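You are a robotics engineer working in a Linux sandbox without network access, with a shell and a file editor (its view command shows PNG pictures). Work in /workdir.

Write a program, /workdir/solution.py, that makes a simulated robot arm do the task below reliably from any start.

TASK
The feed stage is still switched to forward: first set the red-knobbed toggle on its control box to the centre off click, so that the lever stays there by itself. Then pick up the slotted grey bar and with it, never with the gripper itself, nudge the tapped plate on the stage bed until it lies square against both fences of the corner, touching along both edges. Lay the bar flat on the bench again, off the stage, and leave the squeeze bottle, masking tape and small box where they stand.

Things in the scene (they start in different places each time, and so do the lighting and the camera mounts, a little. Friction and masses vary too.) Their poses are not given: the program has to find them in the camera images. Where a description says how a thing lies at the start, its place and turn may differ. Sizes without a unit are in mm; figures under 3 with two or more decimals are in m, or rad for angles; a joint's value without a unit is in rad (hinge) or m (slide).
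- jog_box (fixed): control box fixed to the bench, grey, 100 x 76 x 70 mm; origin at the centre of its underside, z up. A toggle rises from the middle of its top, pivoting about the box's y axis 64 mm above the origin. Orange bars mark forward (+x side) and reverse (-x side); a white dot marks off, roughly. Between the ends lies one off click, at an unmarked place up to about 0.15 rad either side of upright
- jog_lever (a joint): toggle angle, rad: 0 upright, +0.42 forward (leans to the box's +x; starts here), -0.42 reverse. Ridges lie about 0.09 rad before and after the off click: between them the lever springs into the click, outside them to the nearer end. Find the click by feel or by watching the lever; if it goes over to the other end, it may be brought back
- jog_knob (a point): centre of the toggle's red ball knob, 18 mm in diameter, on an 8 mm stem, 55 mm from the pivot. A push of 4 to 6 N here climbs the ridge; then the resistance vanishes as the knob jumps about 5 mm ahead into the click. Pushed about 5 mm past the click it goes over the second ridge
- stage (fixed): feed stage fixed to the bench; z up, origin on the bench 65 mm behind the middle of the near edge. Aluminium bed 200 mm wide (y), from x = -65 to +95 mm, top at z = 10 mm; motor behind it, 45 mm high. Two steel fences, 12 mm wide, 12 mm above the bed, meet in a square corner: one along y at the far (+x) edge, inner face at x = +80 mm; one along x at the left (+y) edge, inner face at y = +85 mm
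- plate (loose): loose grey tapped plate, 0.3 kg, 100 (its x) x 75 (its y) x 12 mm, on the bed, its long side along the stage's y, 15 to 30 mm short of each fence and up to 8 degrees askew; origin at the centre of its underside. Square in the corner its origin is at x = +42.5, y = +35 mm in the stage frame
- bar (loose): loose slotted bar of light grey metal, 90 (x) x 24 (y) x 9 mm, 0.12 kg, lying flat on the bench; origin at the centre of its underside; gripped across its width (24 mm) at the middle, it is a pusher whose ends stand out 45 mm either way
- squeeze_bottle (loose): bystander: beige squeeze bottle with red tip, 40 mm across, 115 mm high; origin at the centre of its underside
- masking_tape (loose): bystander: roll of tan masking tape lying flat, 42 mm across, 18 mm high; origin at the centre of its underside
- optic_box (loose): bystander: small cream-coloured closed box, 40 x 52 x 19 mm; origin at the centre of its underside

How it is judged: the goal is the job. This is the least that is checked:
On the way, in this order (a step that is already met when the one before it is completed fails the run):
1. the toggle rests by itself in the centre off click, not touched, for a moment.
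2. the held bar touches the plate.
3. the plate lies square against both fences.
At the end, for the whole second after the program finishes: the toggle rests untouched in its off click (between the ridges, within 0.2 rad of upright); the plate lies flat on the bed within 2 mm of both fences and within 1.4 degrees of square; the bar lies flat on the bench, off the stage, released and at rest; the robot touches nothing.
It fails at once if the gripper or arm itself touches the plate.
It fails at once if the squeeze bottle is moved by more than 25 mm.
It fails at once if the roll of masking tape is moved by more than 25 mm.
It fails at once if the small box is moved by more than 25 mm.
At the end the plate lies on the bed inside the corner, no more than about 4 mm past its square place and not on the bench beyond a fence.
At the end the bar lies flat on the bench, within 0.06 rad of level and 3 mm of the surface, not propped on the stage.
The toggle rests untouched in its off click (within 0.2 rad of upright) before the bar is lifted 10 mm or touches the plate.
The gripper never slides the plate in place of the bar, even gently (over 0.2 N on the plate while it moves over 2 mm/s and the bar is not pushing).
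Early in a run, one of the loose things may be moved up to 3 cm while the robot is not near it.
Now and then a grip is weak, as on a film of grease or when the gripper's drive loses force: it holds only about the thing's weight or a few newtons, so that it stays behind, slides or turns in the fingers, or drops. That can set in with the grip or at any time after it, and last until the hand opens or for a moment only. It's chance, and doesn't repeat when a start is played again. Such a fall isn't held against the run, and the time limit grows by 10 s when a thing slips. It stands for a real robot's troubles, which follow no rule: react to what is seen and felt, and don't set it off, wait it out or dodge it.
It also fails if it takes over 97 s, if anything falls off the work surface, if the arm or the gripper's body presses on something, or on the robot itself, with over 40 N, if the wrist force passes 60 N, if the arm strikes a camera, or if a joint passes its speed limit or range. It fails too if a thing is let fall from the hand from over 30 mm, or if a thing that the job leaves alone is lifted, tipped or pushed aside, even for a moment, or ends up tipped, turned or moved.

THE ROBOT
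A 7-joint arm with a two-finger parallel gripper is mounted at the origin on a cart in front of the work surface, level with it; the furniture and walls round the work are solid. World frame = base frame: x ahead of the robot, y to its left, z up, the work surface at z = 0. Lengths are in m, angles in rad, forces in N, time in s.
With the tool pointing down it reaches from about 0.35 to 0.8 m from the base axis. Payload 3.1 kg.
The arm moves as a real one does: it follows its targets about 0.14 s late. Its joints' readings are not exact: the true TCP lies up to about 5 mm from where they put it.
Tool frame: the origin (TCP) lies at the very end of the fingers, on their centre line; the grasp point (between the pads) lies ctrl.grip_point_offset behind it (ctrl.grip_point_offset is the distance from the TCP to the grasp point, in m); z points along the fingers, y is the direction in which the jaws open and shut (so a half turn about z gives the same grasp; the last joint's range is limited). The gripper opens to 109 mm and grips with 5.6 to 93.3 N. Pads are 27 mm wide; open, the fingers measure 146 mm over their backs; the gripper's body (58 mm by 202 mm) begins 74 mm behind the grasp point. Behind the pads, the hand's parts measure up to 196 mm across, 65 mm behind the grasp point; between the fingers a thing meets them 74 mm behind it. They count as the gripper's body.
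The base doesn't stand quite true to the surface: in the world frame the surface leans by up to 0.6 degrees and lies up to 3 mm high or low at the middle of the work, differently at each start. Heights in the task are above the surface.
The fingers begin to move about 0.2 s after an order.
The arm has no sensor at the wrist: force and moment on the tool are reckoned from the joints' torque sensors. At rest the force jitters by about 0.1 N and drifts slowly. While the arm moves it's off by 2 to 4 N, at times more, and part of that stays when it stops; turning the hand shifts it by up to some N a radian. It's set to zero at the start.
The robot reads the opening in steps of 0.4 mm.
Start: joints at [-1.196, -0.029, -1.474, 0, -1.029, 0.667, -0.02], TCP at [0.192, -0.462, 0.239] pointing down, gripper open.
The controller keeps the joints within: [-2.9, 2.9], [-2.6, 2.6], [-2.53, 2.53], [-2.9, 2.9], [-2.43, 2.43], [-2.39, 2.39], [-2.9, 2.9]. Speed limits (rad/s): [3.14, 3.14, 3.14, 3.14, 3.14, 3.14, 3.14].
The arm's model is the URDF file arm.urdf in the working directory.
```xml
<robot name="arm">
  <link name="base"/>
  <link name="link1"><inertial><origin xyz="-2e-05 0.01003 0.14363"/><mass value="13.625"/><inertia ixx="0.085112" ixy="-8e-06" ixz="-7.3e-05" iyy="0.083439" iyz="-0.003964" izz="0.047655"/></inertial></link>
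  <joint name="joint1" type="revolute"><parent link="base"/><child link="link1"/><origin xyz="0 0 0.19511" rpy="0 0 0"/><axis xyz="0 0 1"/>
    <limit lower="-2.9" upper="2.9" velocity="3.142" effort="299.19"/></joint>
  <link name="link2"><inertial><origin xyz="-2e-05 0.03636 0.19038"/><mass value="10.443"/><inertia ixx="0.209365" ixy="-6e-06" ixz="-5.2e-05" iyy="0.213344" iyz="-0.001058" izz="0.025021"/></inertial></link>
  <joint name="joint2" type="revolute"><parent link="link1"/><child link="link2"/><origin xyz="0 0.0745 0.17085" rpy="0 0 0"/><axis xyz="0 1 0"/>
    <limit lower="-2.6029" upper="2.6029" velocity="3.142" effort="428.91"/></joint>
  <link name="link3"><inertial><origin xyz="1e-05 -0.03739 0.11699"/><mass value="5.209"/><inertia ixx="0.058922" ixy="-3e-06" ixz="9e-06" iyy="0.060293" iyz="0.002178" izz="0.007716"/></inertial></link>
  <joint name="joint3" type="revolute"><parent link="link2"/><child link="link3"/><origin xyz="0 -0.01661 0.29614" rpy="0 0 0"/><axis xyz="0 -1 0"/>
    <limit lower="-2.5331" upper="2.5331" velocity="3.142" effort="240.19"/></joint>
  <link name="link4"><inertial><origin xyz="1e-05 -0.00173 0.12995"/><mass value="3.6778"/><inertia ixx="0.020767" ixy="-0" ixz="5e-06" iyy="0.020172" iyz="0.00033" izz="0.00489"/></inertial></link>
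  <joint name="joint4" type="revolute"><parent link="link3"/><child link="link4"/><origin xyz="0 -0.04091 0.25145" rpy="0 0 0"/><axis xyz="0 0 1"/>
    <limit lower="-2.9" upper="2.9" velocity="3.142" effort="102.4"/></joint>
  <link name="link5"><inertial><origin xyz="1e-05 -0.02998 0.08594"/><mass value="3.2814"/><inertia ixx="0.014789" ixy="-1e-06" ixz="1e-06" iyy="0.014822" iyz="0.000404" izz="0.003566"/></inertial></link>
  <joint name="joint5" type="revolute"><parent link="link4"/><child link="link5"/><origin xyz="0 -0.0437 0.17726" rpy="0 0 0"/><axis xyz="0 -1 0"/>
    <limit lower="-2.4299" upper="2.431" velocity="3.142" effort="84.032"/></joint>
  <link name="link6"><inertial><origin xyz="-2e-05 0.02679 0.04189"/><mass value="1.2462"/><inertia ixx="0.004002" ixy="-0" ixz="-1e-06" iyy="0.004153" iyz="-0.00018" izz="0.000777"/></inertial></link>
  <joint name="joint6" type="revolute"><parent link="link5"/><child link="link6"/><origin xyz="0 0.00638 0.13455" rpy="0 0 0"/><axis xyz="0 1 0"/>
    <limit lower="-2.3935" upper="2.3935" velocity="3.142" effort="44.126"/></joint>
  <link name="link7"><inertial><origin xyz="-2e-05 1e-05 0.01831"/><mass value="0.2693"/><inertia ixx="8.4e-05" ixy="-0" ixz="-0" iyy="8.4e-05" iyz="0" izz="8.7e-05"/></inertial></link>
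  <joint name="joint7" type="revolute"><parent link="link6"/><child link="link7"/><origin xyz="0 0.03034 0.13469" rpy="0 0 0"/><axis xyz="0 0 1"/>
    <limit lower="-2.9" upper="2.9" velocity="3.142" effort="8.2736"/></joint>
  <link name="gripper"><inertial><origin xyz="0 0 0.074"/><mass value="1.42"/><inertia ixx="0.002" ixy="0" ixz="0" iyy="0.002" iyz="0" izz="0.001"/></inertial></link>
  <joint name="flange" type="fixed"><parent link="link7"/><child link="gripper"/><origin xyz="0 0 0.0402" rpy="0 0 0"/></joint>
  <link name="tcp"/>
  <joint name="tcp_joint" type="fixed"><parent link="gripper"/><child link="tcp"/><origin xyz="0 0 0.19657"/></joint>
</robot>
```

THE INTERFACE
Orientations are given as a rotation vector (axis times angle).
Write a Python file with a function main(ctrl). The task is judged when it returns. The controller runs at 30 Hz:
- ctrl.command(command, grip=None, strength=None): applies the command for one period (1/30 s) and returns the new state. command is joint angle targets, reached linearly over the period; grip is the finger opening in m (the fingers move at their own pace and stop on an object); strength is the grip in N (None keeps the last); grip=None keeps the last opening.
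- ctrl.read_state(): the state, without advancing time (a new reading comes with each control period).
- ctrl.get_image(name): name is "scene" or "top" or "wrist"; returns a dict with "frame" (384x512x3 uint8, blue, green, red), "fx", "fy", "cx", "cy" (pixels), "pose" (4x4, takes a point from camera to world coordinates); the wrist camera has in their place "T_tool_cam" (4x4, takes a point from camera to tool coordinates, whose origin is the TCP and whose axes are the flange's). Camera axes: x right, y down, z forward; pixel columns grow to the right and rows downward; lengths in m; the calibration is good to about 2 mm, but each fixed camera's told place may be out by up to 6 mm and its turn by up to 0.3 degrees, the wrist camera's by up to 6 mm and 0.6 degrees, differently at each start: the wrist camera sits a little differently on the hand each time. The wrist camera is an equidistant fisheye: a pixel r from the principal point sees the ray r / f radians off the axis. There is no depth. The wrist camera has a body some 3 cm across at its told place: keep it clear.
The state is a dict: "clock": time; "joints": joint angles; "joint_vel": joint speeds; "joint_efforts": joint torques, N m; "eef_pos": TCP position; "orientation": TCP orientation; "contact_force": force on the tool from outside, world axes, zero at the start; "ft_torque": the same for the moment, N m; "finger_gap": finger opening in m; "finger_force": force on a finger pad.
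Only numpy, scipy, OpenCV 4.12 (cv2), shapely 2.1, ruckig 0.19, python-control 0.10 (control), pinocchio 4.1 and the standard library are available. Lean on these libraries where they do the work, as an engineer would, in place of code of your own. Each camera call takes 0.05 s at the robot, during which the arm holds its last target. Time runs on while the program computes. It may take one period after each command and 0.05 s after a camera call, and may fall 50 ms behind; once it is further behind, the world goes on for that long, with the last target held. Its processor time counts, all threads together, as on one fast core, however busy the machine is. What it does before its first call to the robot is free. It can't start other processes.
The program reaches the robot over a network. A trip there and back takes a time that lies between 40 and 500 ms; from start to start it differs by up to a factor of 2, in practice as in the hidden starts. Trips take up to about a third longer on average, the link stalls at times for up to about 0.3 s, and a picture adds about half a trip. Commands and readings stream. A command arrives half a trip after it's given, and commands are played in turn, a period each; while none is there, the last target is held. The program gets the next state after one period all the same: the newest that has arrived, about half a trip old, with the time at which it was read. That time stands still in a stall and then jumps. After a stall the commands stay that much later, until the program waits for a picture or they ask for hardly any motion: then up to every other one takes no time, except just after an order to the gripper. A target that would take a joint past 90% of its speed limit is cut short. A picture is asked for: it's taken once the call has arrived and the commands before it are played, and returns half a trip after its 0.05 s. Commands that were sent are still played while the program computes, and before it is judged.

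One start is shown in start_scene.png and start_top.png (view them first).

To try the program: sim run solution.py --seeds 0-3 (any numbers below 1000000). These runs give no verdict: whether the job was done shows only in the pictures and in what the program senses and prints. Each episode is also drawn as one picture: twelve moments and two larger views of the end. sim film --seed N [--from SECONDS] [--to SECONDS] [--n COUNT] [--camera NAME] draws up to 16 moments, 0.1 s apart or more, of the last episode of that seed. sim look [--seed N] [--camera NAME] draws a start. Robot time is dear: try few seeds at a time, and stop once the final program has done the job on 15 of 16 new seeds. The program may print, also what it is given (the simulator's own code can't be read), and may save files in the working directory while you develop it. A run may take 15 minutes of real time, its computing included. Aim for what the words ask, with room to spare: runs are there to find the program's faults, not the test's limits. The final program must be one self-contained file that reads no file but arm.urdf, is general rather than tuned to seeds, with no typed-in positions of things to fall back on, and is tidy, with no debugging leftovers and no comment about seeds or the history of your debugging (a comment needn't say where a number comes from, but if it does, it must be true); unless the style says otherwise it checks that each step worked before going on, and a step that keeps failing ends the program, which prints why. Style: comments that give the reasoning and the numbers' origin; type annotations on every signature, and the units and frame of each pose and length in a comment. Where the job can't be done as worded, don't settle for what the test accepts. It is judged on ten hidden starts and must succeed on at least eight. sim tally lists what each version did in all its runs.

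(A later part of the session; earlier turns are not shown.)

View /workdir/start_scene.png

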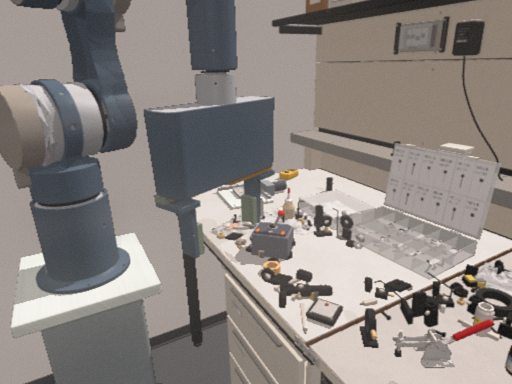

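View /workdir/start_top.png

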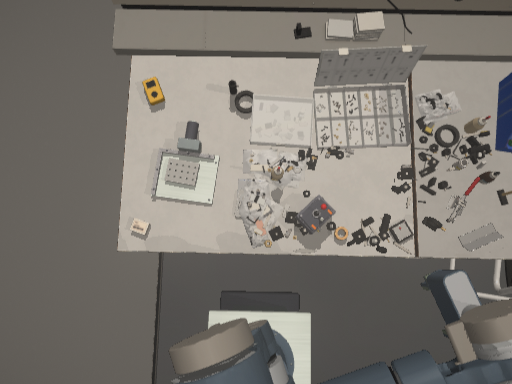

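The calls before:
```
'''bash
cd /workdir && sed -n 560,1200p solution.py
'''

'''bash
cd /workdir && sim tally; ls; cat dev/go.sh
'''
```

```text

WORK_CENTRE, WORK_REACH = np.array([0.575, 0.0, 0.0, 0.0]), 0.45  # covers the arm's 0.35 to 0.8 m
TRAVEL_Z = 0.17  # m, TCP above the bench: clears the knob (0.128), the tallest thing on it
CARRY_Z = 0.055  # m, TCP above the bench: a short fall, yet the hand's body clears the bottle
PUSH_Z = BED_Z + 0.0055  # m, TCP above the bench: the bar clears the bed and meets 7 mm of the plate
KNOB_OPENING = 0.045  # m: room for the knob to jump ahead between the pads
BAR_OPENING = 0.042  # m: 9 mm to spare on each side of the bar
PLATE_MARGIN = 0.007  # m that the fingers always keep from the plate as it was last seen
SEATED_GAP = 0.001  # m: half of what the job allows, and twice the camera's scatter
# The arm gives 1 mm per 9 N and takes 0.3 s to stop, so touching at this speed presses under 20 N.
TOUCH_SPEED = 0.006  # m/s
LOWER_SPEED = 0.035  # m/s, with the bar, where no contact is expected
LAST_SEARCH = 88.0  # s: a search begun later would end after the 97 s allowed
# Likeness in practice pictures: 0.45 to 0.8 for a bar in plain sight, 0.3 to 0.65 for one half under
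# clutter; for other things under 0.5 in a single picture and under 0.33 in the mean of several.
BAR_PLAIN, BAR_LIKELY, BAR_FAINT = 0.45, 0.33, 0.22
MIN_OVERHANG = 0.034  # m from the TCP to the bar's front end, below which it is gripped afresh


class Slip(Exception):
    """The bar is no longer in the hand, or no longer lies well enough in it."""


@dataclass
class Candidate:
    """A pose at which the bar may lie."""

    pose: Array
    ratings: list[float | None]  # its likeness in each picture so far

    def merit(self, views: list[View]) -> float:
        """The mean likeness; the newest picture alone may decide, as the bar can have been moved."""
        self.ratings += [bar_likeness(view, *refine(view, BAR, self.pose, 1 * MM))
                         for view in views[len(self.ratings):]]
        rated = [rating for rating in self.ratings if rating is not None]
        return max(np.mean(rated or [0.0]), (self.ratings[-1] or 0.0) - 0.12)


class Job:
    """The task's steps, and what is known about the scene (poses in the world frame)."""

    def __init__(self, ctrl: Any) -> None:
        self.robot = Robot(ctrl)
        self.grip_depth = ctrl.grip_point_offset  # m from the TCP to the middle of the pads
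        top = self.robot.picture("top")
        self.box = self.spot_box(top)
        self.plate = self.spot_plate(top)
        self.stage = shifted(self.plate, *-PLATE_START)
        self.tall: list[Array] = []  # world x, y (m) of the bottle's tip, the knob and other red things
        self.note_tall(top)
        self.rest: Array | None = None  # the bar's first pose: a place known to be flat and free
        self.views: list[View] = []  # wrist pictures since the bar was last gripped
        self.refuted: list[Array] = []  # world x, y (m) of supposed bars that proved to be none
        self.overhang = BAR_HALF  # m from the TCP to the held bar's front end

    # ------------------------------------------------------------ rough places

    @staticmethod
    def spot_box(top: View) -> Array:
        """The control box's rough pose: its markings are sought round each knob-sized red patch."""
        found = [search(top, BOX, np.r_[top.onto(top.eye + top.ray(pixel), PIVOT_Z + LEVER)[:2], 0, 0],
                        0.03, np.pi, 2 * MM)[0] for pixel, area in red_blobs(top) if area > 8]
        pose, score = max(found, key=lambda candidate: candidate[1], default=(None, 0.0))
        if score < 0.35:
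            raise Failure("the top camera does not show the control box")
        return pose

    @staticmethod
    def spot_plate(top: View) -> Array:
        """The plate's rough pose from its grid of holes; the stage faces the robot, more or less."""
        pose, score = search(top, HOLE_DOTS, shifted(WORK_CENTRE, z=BED_Z), WORK_REACH, np.pi / 4, 2 * MM)[0]
        if score < 0.4:
            raise Failure("the top camera does not show the plate")
        return pose

    def note_tall(self, view: View) -> None:
        """Treat every red patch as the bottle's tip; a new sighting replaces an older one nearby."""
        for pixel, area in red_blobs(view):
            if area >= (6 if view.fisheye else 1):
                place = view.onto(view.eye + view.ray(pixel), self.stage[2] + BOTTLE_HEIGHT - 5 * MM)[:2]
                self.tall = [old for old in self.tall if np.linalg.norm(old - place) > 0.05] + [place]

    def near_tall(self, shape: geometry.base.BaseGeometry, margin: float) -> bool:
        """Whether a shape (world, m, from above) comes within margin (m) of the bottle or the box."""
        things = [geometry.Point(place).buffer(BOTTLE_RADIUS) for place in self.tall]
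        return any(shape.distance(thing) <= margin for thing in things + [footprint(self.box, *BOX_HALF)])

    # ------------------------------------------------------------ the toggle

    def knob(self, angle: ArrayLike) -> Array:
        """The knob's centre (world, m) at lever angles."""
        local = np.stack([LEVER * np.sin(angle), np.zeros_like(angle), PIVOT_Z + LEVER * np.cos(angle)], -1)
        return to_world(self.box, local)

    def lever_angle(self, view: View) -> float:
        """The lever angle that puts the knob on a red patch of the picture."""
        angles = np.linspace(-0.6, 0.6, 241)
        track = view.project(self.knob(angles))
        for pixel, area in red_blobs(view):
            distances = np.linalg.norm(track - pixel, axis=1)
            if area > 60 and distances.min() < 12:
                return float(angles[distances.argmin()])
        raise Failure("the wrist camera does not show the knob")

    def push_lever(self, angle: float, heading: float) -> None:
        """Push the knob from its end toward the other with a pad's face, until it jumps ahead."""
        robot, side = self.robot, np.sign(angle)

        def touching(at: float) -> Array:
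            """The hand pose in which the pad just touches the knob at a lever angle."""
            offset = [side * (KNOB_RADIUS - KNOB_OPENING / 2), 0, -self.grip_depth]
            return np.r_[self.knob(at) + rot_z(self.box[3]) @ offset, heading]

        peak = 0.0

        def clicked() -> bool:
            # The reading is half the push: under 0.8 N on the way, about 3 N on the ridge, then none.
            nonlocal peak
            peak = max(peak, robot.state["finger_force"])
            return (peak > 1.4 and robot.state["finger_force"] < 0.5) or peak > 10

        first = angle + side * 4 * MM / LEVER
        robot.opening = KNOB_OPENING
        robot.move(np.r_[touching(first)[:2], robot.target[2:]])
        robot.move(touching(first), speed=0.15)
        robot.settle()
        # At 8 mm/s the 0.3 s that a stop takes uses a quarter of the 10 mm between the ridges.
        angles = np.arange(first, -side * LEVER_OFF, -side * 8 * MM * PERIOD / LEVER)
        robot.feel_along([touching(at) for at in angles], clicked)
        robot.move(robot.target + np.r_[rot_z(self.box[3]) @ [side * 7 * MM, 0, 0], 0])

    def switch_off(self) -> None:
        """Set the toggle to its off click. The jaws lie along its swing, so either pad can push."""
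        robot = self.robot
        bearing = np.arctan2(self.box[1], self.box[0])
        heading = bearing + wrap(self.box[3] + np.pi / 2 - bearing, np.pi)
        calibrated = robot.calibrate()
        # Stand back 25 mm, so that the fingers do not hide the markings.
        robot.move(shifted(np.r_[to_world(self.box, [0.01, 0, TRAVEL_Z]), heading], x=-0.025))
        if not (calibrated or robot.calibrate()):
            raise Failure("the wrist camera does not show the fingers where they should be")
        view = robot.look()
        self.box, support = locate(view, BOX, self.box, 0.025, 0.15, 6 * MM)
        if support < 0.35:
            raise Failure("the wrist camera does not show the control box")
        heading = robot.target[3] + wrap(self.box[3] + np.pi / 2 - robot.target[3], np.pi)
        angle = self.lever_angle(view)
        for _ in range(4):
            self.push_lever(np.sign(angle) * LEVER_END, heading)
            angle = self.lever_angle(robot.look())
            untouched = robot.state["finger_force"] < 0.05
            robot.move_to_height(self.box[2] + TRAVEL_Z)
            if not untouched:
                angle = self.lever_angle(robot.look())
            if abs(angle) < LEVER_OFF + 0.05:  # left alone, it rests only in the click or at an end
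                print(f"toggle off at {angle:+.2f} rad")
                return
        raise Failure("the toggle does not stay in its off click")

    # ------------------------------------------------------------ the stage and the plate

    @property
    def bed(self) -> geometry.Polygon:
        """The bed seen from above (world, m)."""
        return footprint(shifted(self.stage, *BED_CENTRE), *BED_HALF)

    @property
    def raised(self) -> geometry.base.BaseGeometry:
        """Plate, fences and motor seen from above (world, m): what stands higher than the bed."""
        parts = [footprint(shifted(self.stage, x, y), *half) for x, y, *half in STAGE_PARTS]
        return geometry.GeometryCollection(parts + [footprint(self.plate, *PLATE_HALF)])

    def observe(self, view: View, expected: Array) -> bool:
        """Update stage and plate from a picture, given the plate's expected pose; False if unseen."""
        stage, stage_support = locate(view, STAGE, self.stage, 4 * MM, 0.0, 2 * MM)
        # Round marks settle the last half millimetre: long edges are biased by their shadows.
        stage, _ = refine(view, SCREWS, stage, 2 * MM)
        expected = np.r_[expected[:2], stage[2] + BED_Z, expected[3]]
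        cell = np.linalg.norm(view.eye - expected[:3]) / view.focal[0]
        near, far = (search(view, PLATE, expected, reach, 0.17, cell)[0] for reach in (0.011, 0.045))
        # One hole pitch away the plate matches almost as well, so a surprise must be clearly better.
        plate, plate_support = refine(view, PLATE, (far if far[1] > near[1] + 0.04 else near)[0], 0.05 * MM)
        plate, _ = refine(view, HOLES, plate, 0.05 * MM)  # its height is known: it lies on the bed
        if min(stage_support, plate_support) < 0.3:
            return False
        self.stage, self.plate = stage, plate
        self.note_tall(view)
        return True

    def watch_plate(self, expected: Array) -> View:
        """Look and observe, twice if need be: the hand must not go on without knowing the plate."""
        for _ in range(2):
            view = self.robot.look()
            if self.observe(view, expected):
                return view
        raise Failure("the wrist camera has lost the plate or the stage")

    def survey(self) -> None:
        """Look down on the stage and the bench before it, and fix the poses of stage and plate."""
        self.robot.opening = BAR_OPENING
        for back in (0.08, 0.13):  # m from the stage's origin; a second place moves the hand's shadow
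            self.robot.move(np.r_[to_world(self.stage, [-back, 0, 0])[:2], self.box[2] + TRAVEL_Z, self.stage[3]])
            view = self.robot.look()
            # The reach allows for the top camera's error and the plate's unknown place on the bed.
            self.stage, _ = locate(view, STAGE, self.stage, 0.05, 0.25, 6 * MM)
            if self.observe(view, shifted(self.stage, *PLATE_START)):
                self.add_view(view)
                return
        raise Failure("the wrist camera does not show the stage and the plate")

    def gaps(self) -> Array:
        """The widest gap (m) between the plate's edge and each fence: far, left."""
        plate = relative(self.stage, self.plate)
        return CORNER - plate[:2] - PLATE_HALF + PLATE_HALF[::-1] * abs(np.sin(plate[3]))

    # ------------------------------------------------------------ the bar

    def bar_height(self, bar: Array) -> float:
        """How far (m) above the bench the middle of a bar lies: flat on it, on the bed, or leaning."""
        if self.bed.contains(geometry.Point(bar[:2])):
            return BED_Z
        return 0.7 * BED_Z if self.bed.intersects(footprint(bar, BAR_HALF - 5 * MM, 0.008)) else 0.0

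    def add_view(self, view: View) -> None:
        """Keep a picture as evidence of the bar, without fences and plate, whose edges mimic it."""
        for part in self.raised.geoms:
            rim = np.array(part.buffer(3 * MM).segmentize(0.01).exterior.coords)
            pixels = view.project(np.c_[rim, np.full(len(rim), self.stage[2] + FENCE_Z)])
            cv2.fillPoly(view.clear, [np.rint(pixels).astype(np.int32)], 0)
        self.note_tall(view)
        self.views.append(view)

    def propose_bars(self, centre: Array, reach: float) -> list[Candidate]:
        """Bar-like poses in the newest picture, within reach (m) of a place (world x, y in m)."""
        view, found = self.views[-1], []
        cell = 1.2 * (view.eye[2] - self.stage[2]) / view.focal[0]
        for guess, _ in search(view, BAR_TOP, np.r_[centre, self.stage[2], 0.0], reach, np.pi / 2, cell,
                               count=int(3 + 60 * reach)):
            height = self.bar_height(guess)
            # It lies within the arm's reach, and on the stage only if it has fallen there.
            if 0.33 < np.hypot(*guess[:2]) < 0.82 and (height == 0 or self.rest is not None):
                pose, support = locate(view, BAR, shifted(guess, z=height), 8 * MM, 0.1, 1 * MM)
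                if (bar_likeness(view, pose, support) or 0.0) > BAR_FAINT:
                    found.append(Candidate(pose, []))
        return found

    def best_bar(self, candidates: list[Candidate], needed: float) -> Array | None:
        """The pose that the pictures agree on best, if it has the needed likeness."""
        best = None
        for candidate in candidates:
            merit = candidate.merit(self.views)
            refuted = any(np.linalg.norm(candidate.pose[:2] - place) < 0.02 for place in self.refuted)
            if merit > needed and (merit > BAR_PLAIN or not refuted):
                best, needed = candidate.pose, merit
        return best

    def inspect_bar(self, guess: Array, needed: float) -> Array | None:
        """Hover with a supposed bar just ahead of the fingers; its pose, if likeness is as needed."""
        robot = self.robot
        heading = self.stage[3] + np.pi / 4  # of the bar's two ends, the one nearer to both pushes
        heading += wrap(guess[3] - heading, np.pi)
        if not turnable(np.r_[guess[:3], heading]):
            heading += np.pi
        hand = shifted(np.r_[guess[:2], self.stage[2] + CARRY_Z, heading], x=-0.02)
        if robot.target[2] < hand[2] - 5 * MM:
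            robot.move_to_height(hand[2], speed=0.15)
        if self.near_tall(geometry.MultiPoint([robot.target[:2], hand[:2]]).convex_hull, 0.055):
            robot.move_to_height(self.stage[2] + TRAVEL_Z)
            robot.move(np.r_[hand[:2], robot.target[2], heading])
            if self.near_tall(footprint(hand, PAD_HALF, 0.04), 0.015):
                hand[2] = robot.target[2]
        robot.move(hand, speed=0.3)
        view = robot.look()
        if self.bar_height(guess) > 0:  # a bar that fell on the stage may have knocked the plate
            self.observe(view, self.plate)
        self.add_view(view)
        closer = Candidate(refine(view, BAR, guess, 1 * MM)[0], [])
        return self.best_bar(self.propose_bars(guess[:2], 0.04) + [closer], needed)

    def find_bar(self) -> Array:
        """Search the newest picture, then the bench from the stage outward; confirm from close by."""
        robot = self.robot
        front = shifted(self.stage, -0.19, -0.03, TRAVEL_Z)
        front[0] = max(front[0], 0.36)  # no nearer to the base than the arm reaches
        # Tiles over the arm's reach, with the hand turned, so that its shadow falls differently.
        tiles = [np.array([x, y, front[2], np.pi / 2]) for x in (0.45, 0.65) for y in (-0.35, -0.1, 0.15)]
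        tiles.sort(key=lambda tile: np.linalg.norm(tile[:2] - front[:2]))
        candidates: list[Candidate] = []
        for place in [None, front] + tiles:
            if robot.state["clock"] > LAST_SEARCH:
                break
            if place is not None:
                robot.move_to_height(place[2])
                robot.move(place)
                self.add_view(robot.look())
            centre = to_world(robot.target, [0.03, 0, 0])[:2]  # the middle of what the hand leaves in view
            candidates += self.propose_bars(centre, 0.7 * (self.views[-1].eye[2] - self.stage[2]))
            guess = self.best_bar(candidates, BAR_PLAIN if place is None else BAR_LIKELY)
            if guess is not None:  # a doubtful one has had to wait for a second picture
                bar = self.inspect_bar(guess, BAR_LIKELY)
                if bar is not None:
                    return bar
                self.refuted.append(guess[:2])
        raise Failure("the bar is nowhere to be seen")

    def refind_bar(self, laid: bool) -> Array:
        """The bar's pose after it has been laid down or lost, looking first where it left the hand."""
        self.robot.opening = BAR_OPENING
        guess = shifted(self.robot.last_held, x=self.overhang - BAR_HALF)
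        guess[2] = self.stage[2] + self.bar_height(guess)
        bar = self.inspect_bar(guess, BAR_FAINT if laid else BAR_PLAIN)
        return self.find_bar() if bar is None else bar

    def plan_grasp(self, bar: Array) -> tuple[Array, float, float]:
        """A hand pose at the surface, an opening (m) and the overhang (m), with all else left clear."""
        on_bench = self.bar_height(bar) == 0
        heading = self.robot.target[3] + wrap(bar[3] - self.robot.target[3], np.pi)
        for behind in (0.0, 0.006, 0.012, 0.018):  # off the middle only if it must be
            for yaw in (heading, heading + np.pi):
                for opening in (BAR_OPENING, BAR_WIDTH + 8 * MM):
                    hand = shifted(np.r_[bar[:2], self.stage[2], yaw], x=-behind)
                    tips = footprint(hand, PAD_HALF, opening / 2 + FINGER_THICKNESS)
                    over_bed = tips.distance(self.bed) < 2 * MM
                    if (turnable(hand) and tips.distance(self.raised) > 4 * MM
                            and not (on_bench and over_bed)
                            and not self.near_tall(footprint(hand, *BODY_HALF), 0.0)):
                        return shifted(hand, z=BED_Z * over_bed), opening, BAR_HALF + behind
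        raise Failure("there is no room for the hand at the bar")

    def lower(self, z: float, speed: float) -> bool:
        """Lower the hand to z (m, world) at a speed (m/s); returns whether it met something first."""
        robot = self.robot
        robot.settle()
        force = robot.force[2]

        def touched() -> bool:
            if robot.opening > 0:  # empty pads feel a touch sooner than the arm does
                return robot.state["finger_force"] > 0.3 or robot.force[2] - force > 6
            self.check_grip()  # else the fingers would come down on the fallen bar
            return robot.force[2] - force > 6

        return robot.creep(np.r_[robot.target[:2], z, robot.target[3]], speed, touched)

    def pick_up(self, bar: Array) -> None:
        """Grip the bar across its middle, with the fingertips 1 mm above what it lies on."""
        robot = self.robot
        hand, robot.opening, self.overhang = self.plan_grasp(bar)
        robot.move(np.r_[hand[:2], robot.target[2], hand[3]], speed=0.2)
        robot.move(shifted(hand, z=7 * MM), speed=0.12)
        if not self.lower(hand[2] - 12 * MM, TOUCH_SPEED):
            raise Failure("the fingers find no surface under the bar")
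        surface = robot.pose[2]
        robot.move_to_height(surface + 1 * MM, speed=0.1)
        robot.set_fingers(0.0)
        robot.last_held = hand
        if robot.holds_bar:
            self.views = []
        else:
            self.refuted.append(bar[:2])
        if self.rest is None and robot.holds_bar:
            self.rest = np.r_[bar[:2], surface, hand[3]]
            away = to_local(self.stage, bar[:3]) * [1, 1, 0] @ rot_z(self.stage[3]).T
            while footprint(self.rest, BAR_HALF, BAR_WIDTH / 2).distance(self.bed) < 8 * MM:
                self.rest[:3] += MM * away / np.linalg.norm(away)  # leave room to lay it down
        robot.move_to_height(self.stage[2] + CARRY_Z, speed=0.12)
        self.check_grip(robot.look())
        if 0 < self.bar_height(bar) < BED_Z:
            raise Slip("the bar was leaning on the bed and is held aslant")

    def check_grip(self, view: View | None = None) -> None:
        """Raise Slip unless the bar is between the pads and stands out far enough ahead."""
        if not self.robot.holds_bar:
            raise Slip("the bar is not in the hand")
        if view is not None:
            hand = self.robot.pose
            believed = shifted(hand, x=self.overhang - BAR_HALF, z=-MM)
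            seen, support = locate(view, BAR, believed, 0.025, 0.0, 0.5 * MM)
            # In the hand's shadow the bar's end is faint: only a clearly better fit overrules.
            if support > refine(view, BAR, believed, 0.5 * MM)[1] + 0.1:
                self.overhang = BAR_HALF + relative(hand, seen)[0]
            if self.overhang < MIN_OVERHANG:
                raise Slip("the bar has slid back in the fingers")

    def carry(self, goal: Array) -> None:
        """Take the bar to above a hand pose, round the plate, so that it cannot fall onto it."""
        robot = self.robot
        outward = (robot.target[:2] + goal[:2]) / 2 - self.plate[:2]
        via = self.plate[:2] + outward * max(1.0, 0.16 / np.linalg.norm(outward))
        swept = geometry.MultiPoint([robot.target[:2], (via + self.plate[:2] + outward) / 2, goal[:2]]).convex_hull
        z = self.stage[2] + (TRAVEL_Z if self.near_tall(swept, BAR_HALF + 0.015) else CARRY_Z)
        if robot.target[2] < z - 0.01:
            robot.move_to_height(z, speed=0.15)
        self.check_grip()
        robot.move(np.r_[goal[:2], z, goal[3]], via, speed=0.3)
        if z > self.stage[2] + CARRY_Z:
            robot.move_to_height(self.stage[2] + CARRY_Z, speed=0.2)
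        self.check_grip()

    def lay_down(self) -> None:
        """Put the bar back where it first lay, let go and rise."""
        robot = self.robot
        hand = shifted(self.rest, x=BAR_HALF - self.overhang)
        self.carry(hand)
        if self.lower(hand[2] + BED_Z, LOWER_SPEED):  # an end hangs low: ease off and go on gently
            robot.move_to_height(robot.pose[2] + 3 * MM, speed=0.1)
        self.lower(hand[2] + 0.5 * MM, TOUCH_SPEED)
        robot.set_fingers(BAR_OPENING)
        robot.move_to_height(self.stage[2] + CARRY_Z, speed=0.15)

    # ------------------------------------------------------------ pushing

    def plate_face(self, axis: int, across: float, width: float) -> float:
        """How far along a push (m) the plate begins, in a lane of half width (m) round a line."""
        plate = footprint(relative(self.push_frame(axis), self.plate), *PLATE_HALF)
        return plate.intersection(geometry.box(-1, across - width, 1, across + width)).bounds[0]

    def push_frame(self, axis: int) -> Array:
        """The stage's frame turned so that x points at a fence (0: far, 1: left), at pushing height."""
        return shifted(self.stage, z=PUSH_Z, yaw=axis * np.pi / 2)

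    def plan_push(self, axis: int) -> tuple[Array, float]:
        """The hand pose from which a push starts, and the path's sideways slope toward the left."""
        frame = self.push_frame(axis)
        # Pushing the lagging side turns the plate square on the way, so it cannot wedge on a corner.
        skew = relative(self.stage, self.plate)[3]
        across, slope = to_local(frame, self.plate[:3])[1] + np.clip(0.09 * skew, -0.015, 0.015), 0.0
        if self.gaps()[1 - axis] < 4 * MM:
            # Off centre the push turns the plate's front into the fence that it already touches,
            # while a slanting path drags its back there too.
            side = 1 - 2 * axis
            across, slope = across - side * 8 * MM, side * 0.04
        ahead = self.plate_face(axis, across, BAR_WIDTH / 2) - max(self.overhang, BAR_HALF) - 8 * MM
        return shifted(frame, ahead, across), slope

    def stroke(self, axis: int, slope: float) -> bool:
        """Push toward a fence; returns whether the stroke was long enough to press the plate home.

        It ends where the fingers would still be clear of the plate had the bar slid right back.
        """
        robot, frame = self.robot, self.push_frame(axis)
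        start = relative(frame, robot.target)
        seat = CORNER[axis] - 2 * PLATE_HALF[axis] - self.overhang
        limit = self.plate_face(axis, start[1], BAR_WIDTH / 2 + FINGER_THICKNESS + 5 * MM) - PAD_HALF - PLATE_MARGIN
        forward = rot_z(frame[3])[:, 0]
        # Briskly to just short of the seat, then slowly into it; moving shifts the force by up to 4 N.
        for end, speed, most in ((seat - 3 * MM, 20 * MM, 10.0), (seat + 2 * MM, 5 * MM, 6.0)):
            end, force = min(end, limit), robot.force
            if end > relative(frame, robot.target)[0] + 0.1 * MM:
                goal = shifted(frame, end, start[1] + slope * (end - start[0]), start[2])
                if robot.creep(goal, speed, lambda: (force - robot.force) @ forward > most or not robot.holds_bar):
                    return True
        return limit > seat + 1 * MM

    def drive(self, axis: int, slope: float) -> None:
        """Stroke by stroke, with a look after each, bring the plate up to a fence."""
        for _ in range(4):
            home = self.stroke(axis, slope)
            frame = self.push_frame(axis)
            ahead, across = relative(frame, self.robot.target)[:2]
            pushed = max(ahead + self.overhang - self.plate_face(axis, across, MM), 0.0)
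            self.watch_plate(self.plate + np.r_[rot_z(frame[3]) @ [pushed, 0, 0], 0])
            ahead, across = relative(self.push_frame(axis), self.robot.pose)[:2]
            # The plate lies at the bar's tip now, which tells whether the bar has slid back.
            self.overhang = min(self.plate_face(axis, across, MM) - ahead, self.overhang + 4 * MM)
            if home and self.gaps()[axis] < SEATED_GAP:
                return
            self.check_grip()
            if self.overhang < MIN_OVERHANG:
                raise Slip("the bar has slid back in the fingers")

    def push(self, axis: int) -> None:
        """Push the plate against one fence (0: far, 1: left), then draw back and inspect it."""
        robot = self.robot
        self.carry(self.plan_push(axis)[0])
        self.check_grip(self.watch_plate(self.plate))
        hand, slope = self.plan_push(axis)
        if self.near_tall(footprint(hand, *BODY_HALF), 0.0):
            raise Failure("the bottle stands where the hand must be to push")
        robot.move(np.r_[hand[:2], robot.target[2], hand[3]], speed=0.2)
        try:
            if self.lower(hand[2], LOWER_SPEED):
                robot.move_to_height(robot.pose[2] + 2 * MM, speed=0.1)
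                raise Slip("the bar hangs low in the fingers")
            self.drive(axis, slope)
        finally:
            if robot.holds_bar:  # leave the plate before rising; empty fingers could drag a fallen bar
                robot.move(shifted(robot.target, x=-8 * MM), speed=0.1)
            robot.move_to_height(self.stage[2] + CARRY_Z + 0.015, speed=0.15)
        self.watch_plate(self.plate)  # from up here both fences are in view

    def square_plate(self) -> None:
        """Push toward the fences in turn, the far one first, until the plate touches both."""
        for _ in range(4):
            gaps = self.gaps()
            if gaps.max() >= SEATED_GAP:
                self.push(0 if gaps[0] > min(gaps[1], 4 * MM) else 1)
        if self.gaps().max() >= SEATED_GAP:
            raise Failure(f"the plate stays {self.gaps().max() / MM:.1f} mm from a fence")

    # ------------------------------------------------------------ the whole

    def put_away(self) -> bool:
        """Lay the bar down if it is still held; returns False if it was lost before or on the way."""
        if not self.robot.holds_bar:
            return False
        try:
            self.lay_down()
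        except Slip as slip:
            print(f"{slip}: it fell on its way back")
            return False
        return True

    def run(self) -> None:
        self.switch_off()
        self.survey()
        bar = self.find_bar()
        for _ in range(5):
            try:
                self.pick_up(bar)
                self.square_plate()
            except Slip as slip:
                print(f"{slip}: it will be gripped afresh")
            finally:  # even a failure does not leave the bar in the hand
                laid = self.put_away()
            bar = self.refind_bar(laid)
            if self.gaps().max() < SEATED_GAP and self.bar_height(bar) == 0:
                far, left = self.gaps() / MM
                print(f"done: the plate is {far:.1f} and {left:.1f} mm from the fences, the bar on the bench")
                return
        raise Failure("the bar keeps slipping")


def main(ctrl: Any) -> None:
    cv2.setNumThreads(1)  # processor time counts over all threads
    try:
        Job(ctrl).run()
    except Failure as failure:
        print(f"stopped: {failure}")
```

```text
versions 1-4: 9 runs
version 5, dev/try.py: 10 runs, on seeds 1,5,12,20,36-37,43,56,61,73; peak wrist force 13 N, highest fall 0 mm, largest shift of a thing to be left alone 0 mm
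version 6, dev/try.py: 3 runs, on seeds 37,43,73; peak wrist force 20 N, highest fall 0 mm, largest shift of a thing to be left alone 0 mm
version 7, dev/try.py: 1 runs, on seeds 73; peak wrist force 14 N, highest fall 0 mm, largest shift of a thing to be left alone 0 mm
version 8, dev/try.py: 1 runs, on seeds 2; peak wrist force 10 N, highest fall 0 mm, largest shift of a thing to be left alone 0 mm
version 9, dev/try.py: 1 runs, on seeds 7; peak wrist force 12 N, highest fall 43 mm, largest shift of a thing to be left alone 0 mm
version 10, dev/try.py: 1 runs, on seeds 9; peak wrist force 13 N, highest fall 7 mm, largest shift of a thing to be left alone 0 mm
version 11, dev/try.py: 1 runs, on seeds 2; peak wrist force 34 N, highest fall 22 mm, largest shift of a thing to be left alone 0 mm
version 12, dev/try.py: 1 runs, on seeds 43; peak wrist force 12 N, highest fall 29 mm, largest shift of a thing to be left alone 0 mm
version 13, dev/try.py: 1 runs, on seeds 10; peak wrist force 7 N, highest fall 0 mm, largest shift of a thing to be left alone 0 mm
version 14, dev/try.py: 1 runs, on seeds 14; peak wrist force 10 N, highest fall 38 mm, largest shift of a thing to be left alone 0 mm
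version 15, dev/try.py: 4 runs, on seeds 4,10,50,71; peak wrist force 12 N, highest fall 0 mm, largest shift of a thing to be left alone 0 mm
version 16, dev/try.py: 1 runs, on seeds 25; peak wrist force 20 N, highest fall 0 mm, largest shift of a thing to be left alone 0 mm
The program as it stands hasn't run.
arm.urdf
data
dev
looks
pics
solution.py
start_scene.png
start_top.png
#!/bin/bash
# usage: go.sh seeds tag [extra hook file]
cd /workdir; cat dev/p1_vision.py dev/p2_job.py dev/hook.py $3 > dev/try.py
sim run dev/try.py --seeds $1 > dev/last_$2.txt 2>&1; cat dev/last_$2.txt
awk -v t=$2 '/^seed [0-9]+:/{s=$2; sub(":","",s)} /saved data/{print "mv " $2 " data/" t s ".pkl"}' dev/last_$2.txt | sh
```

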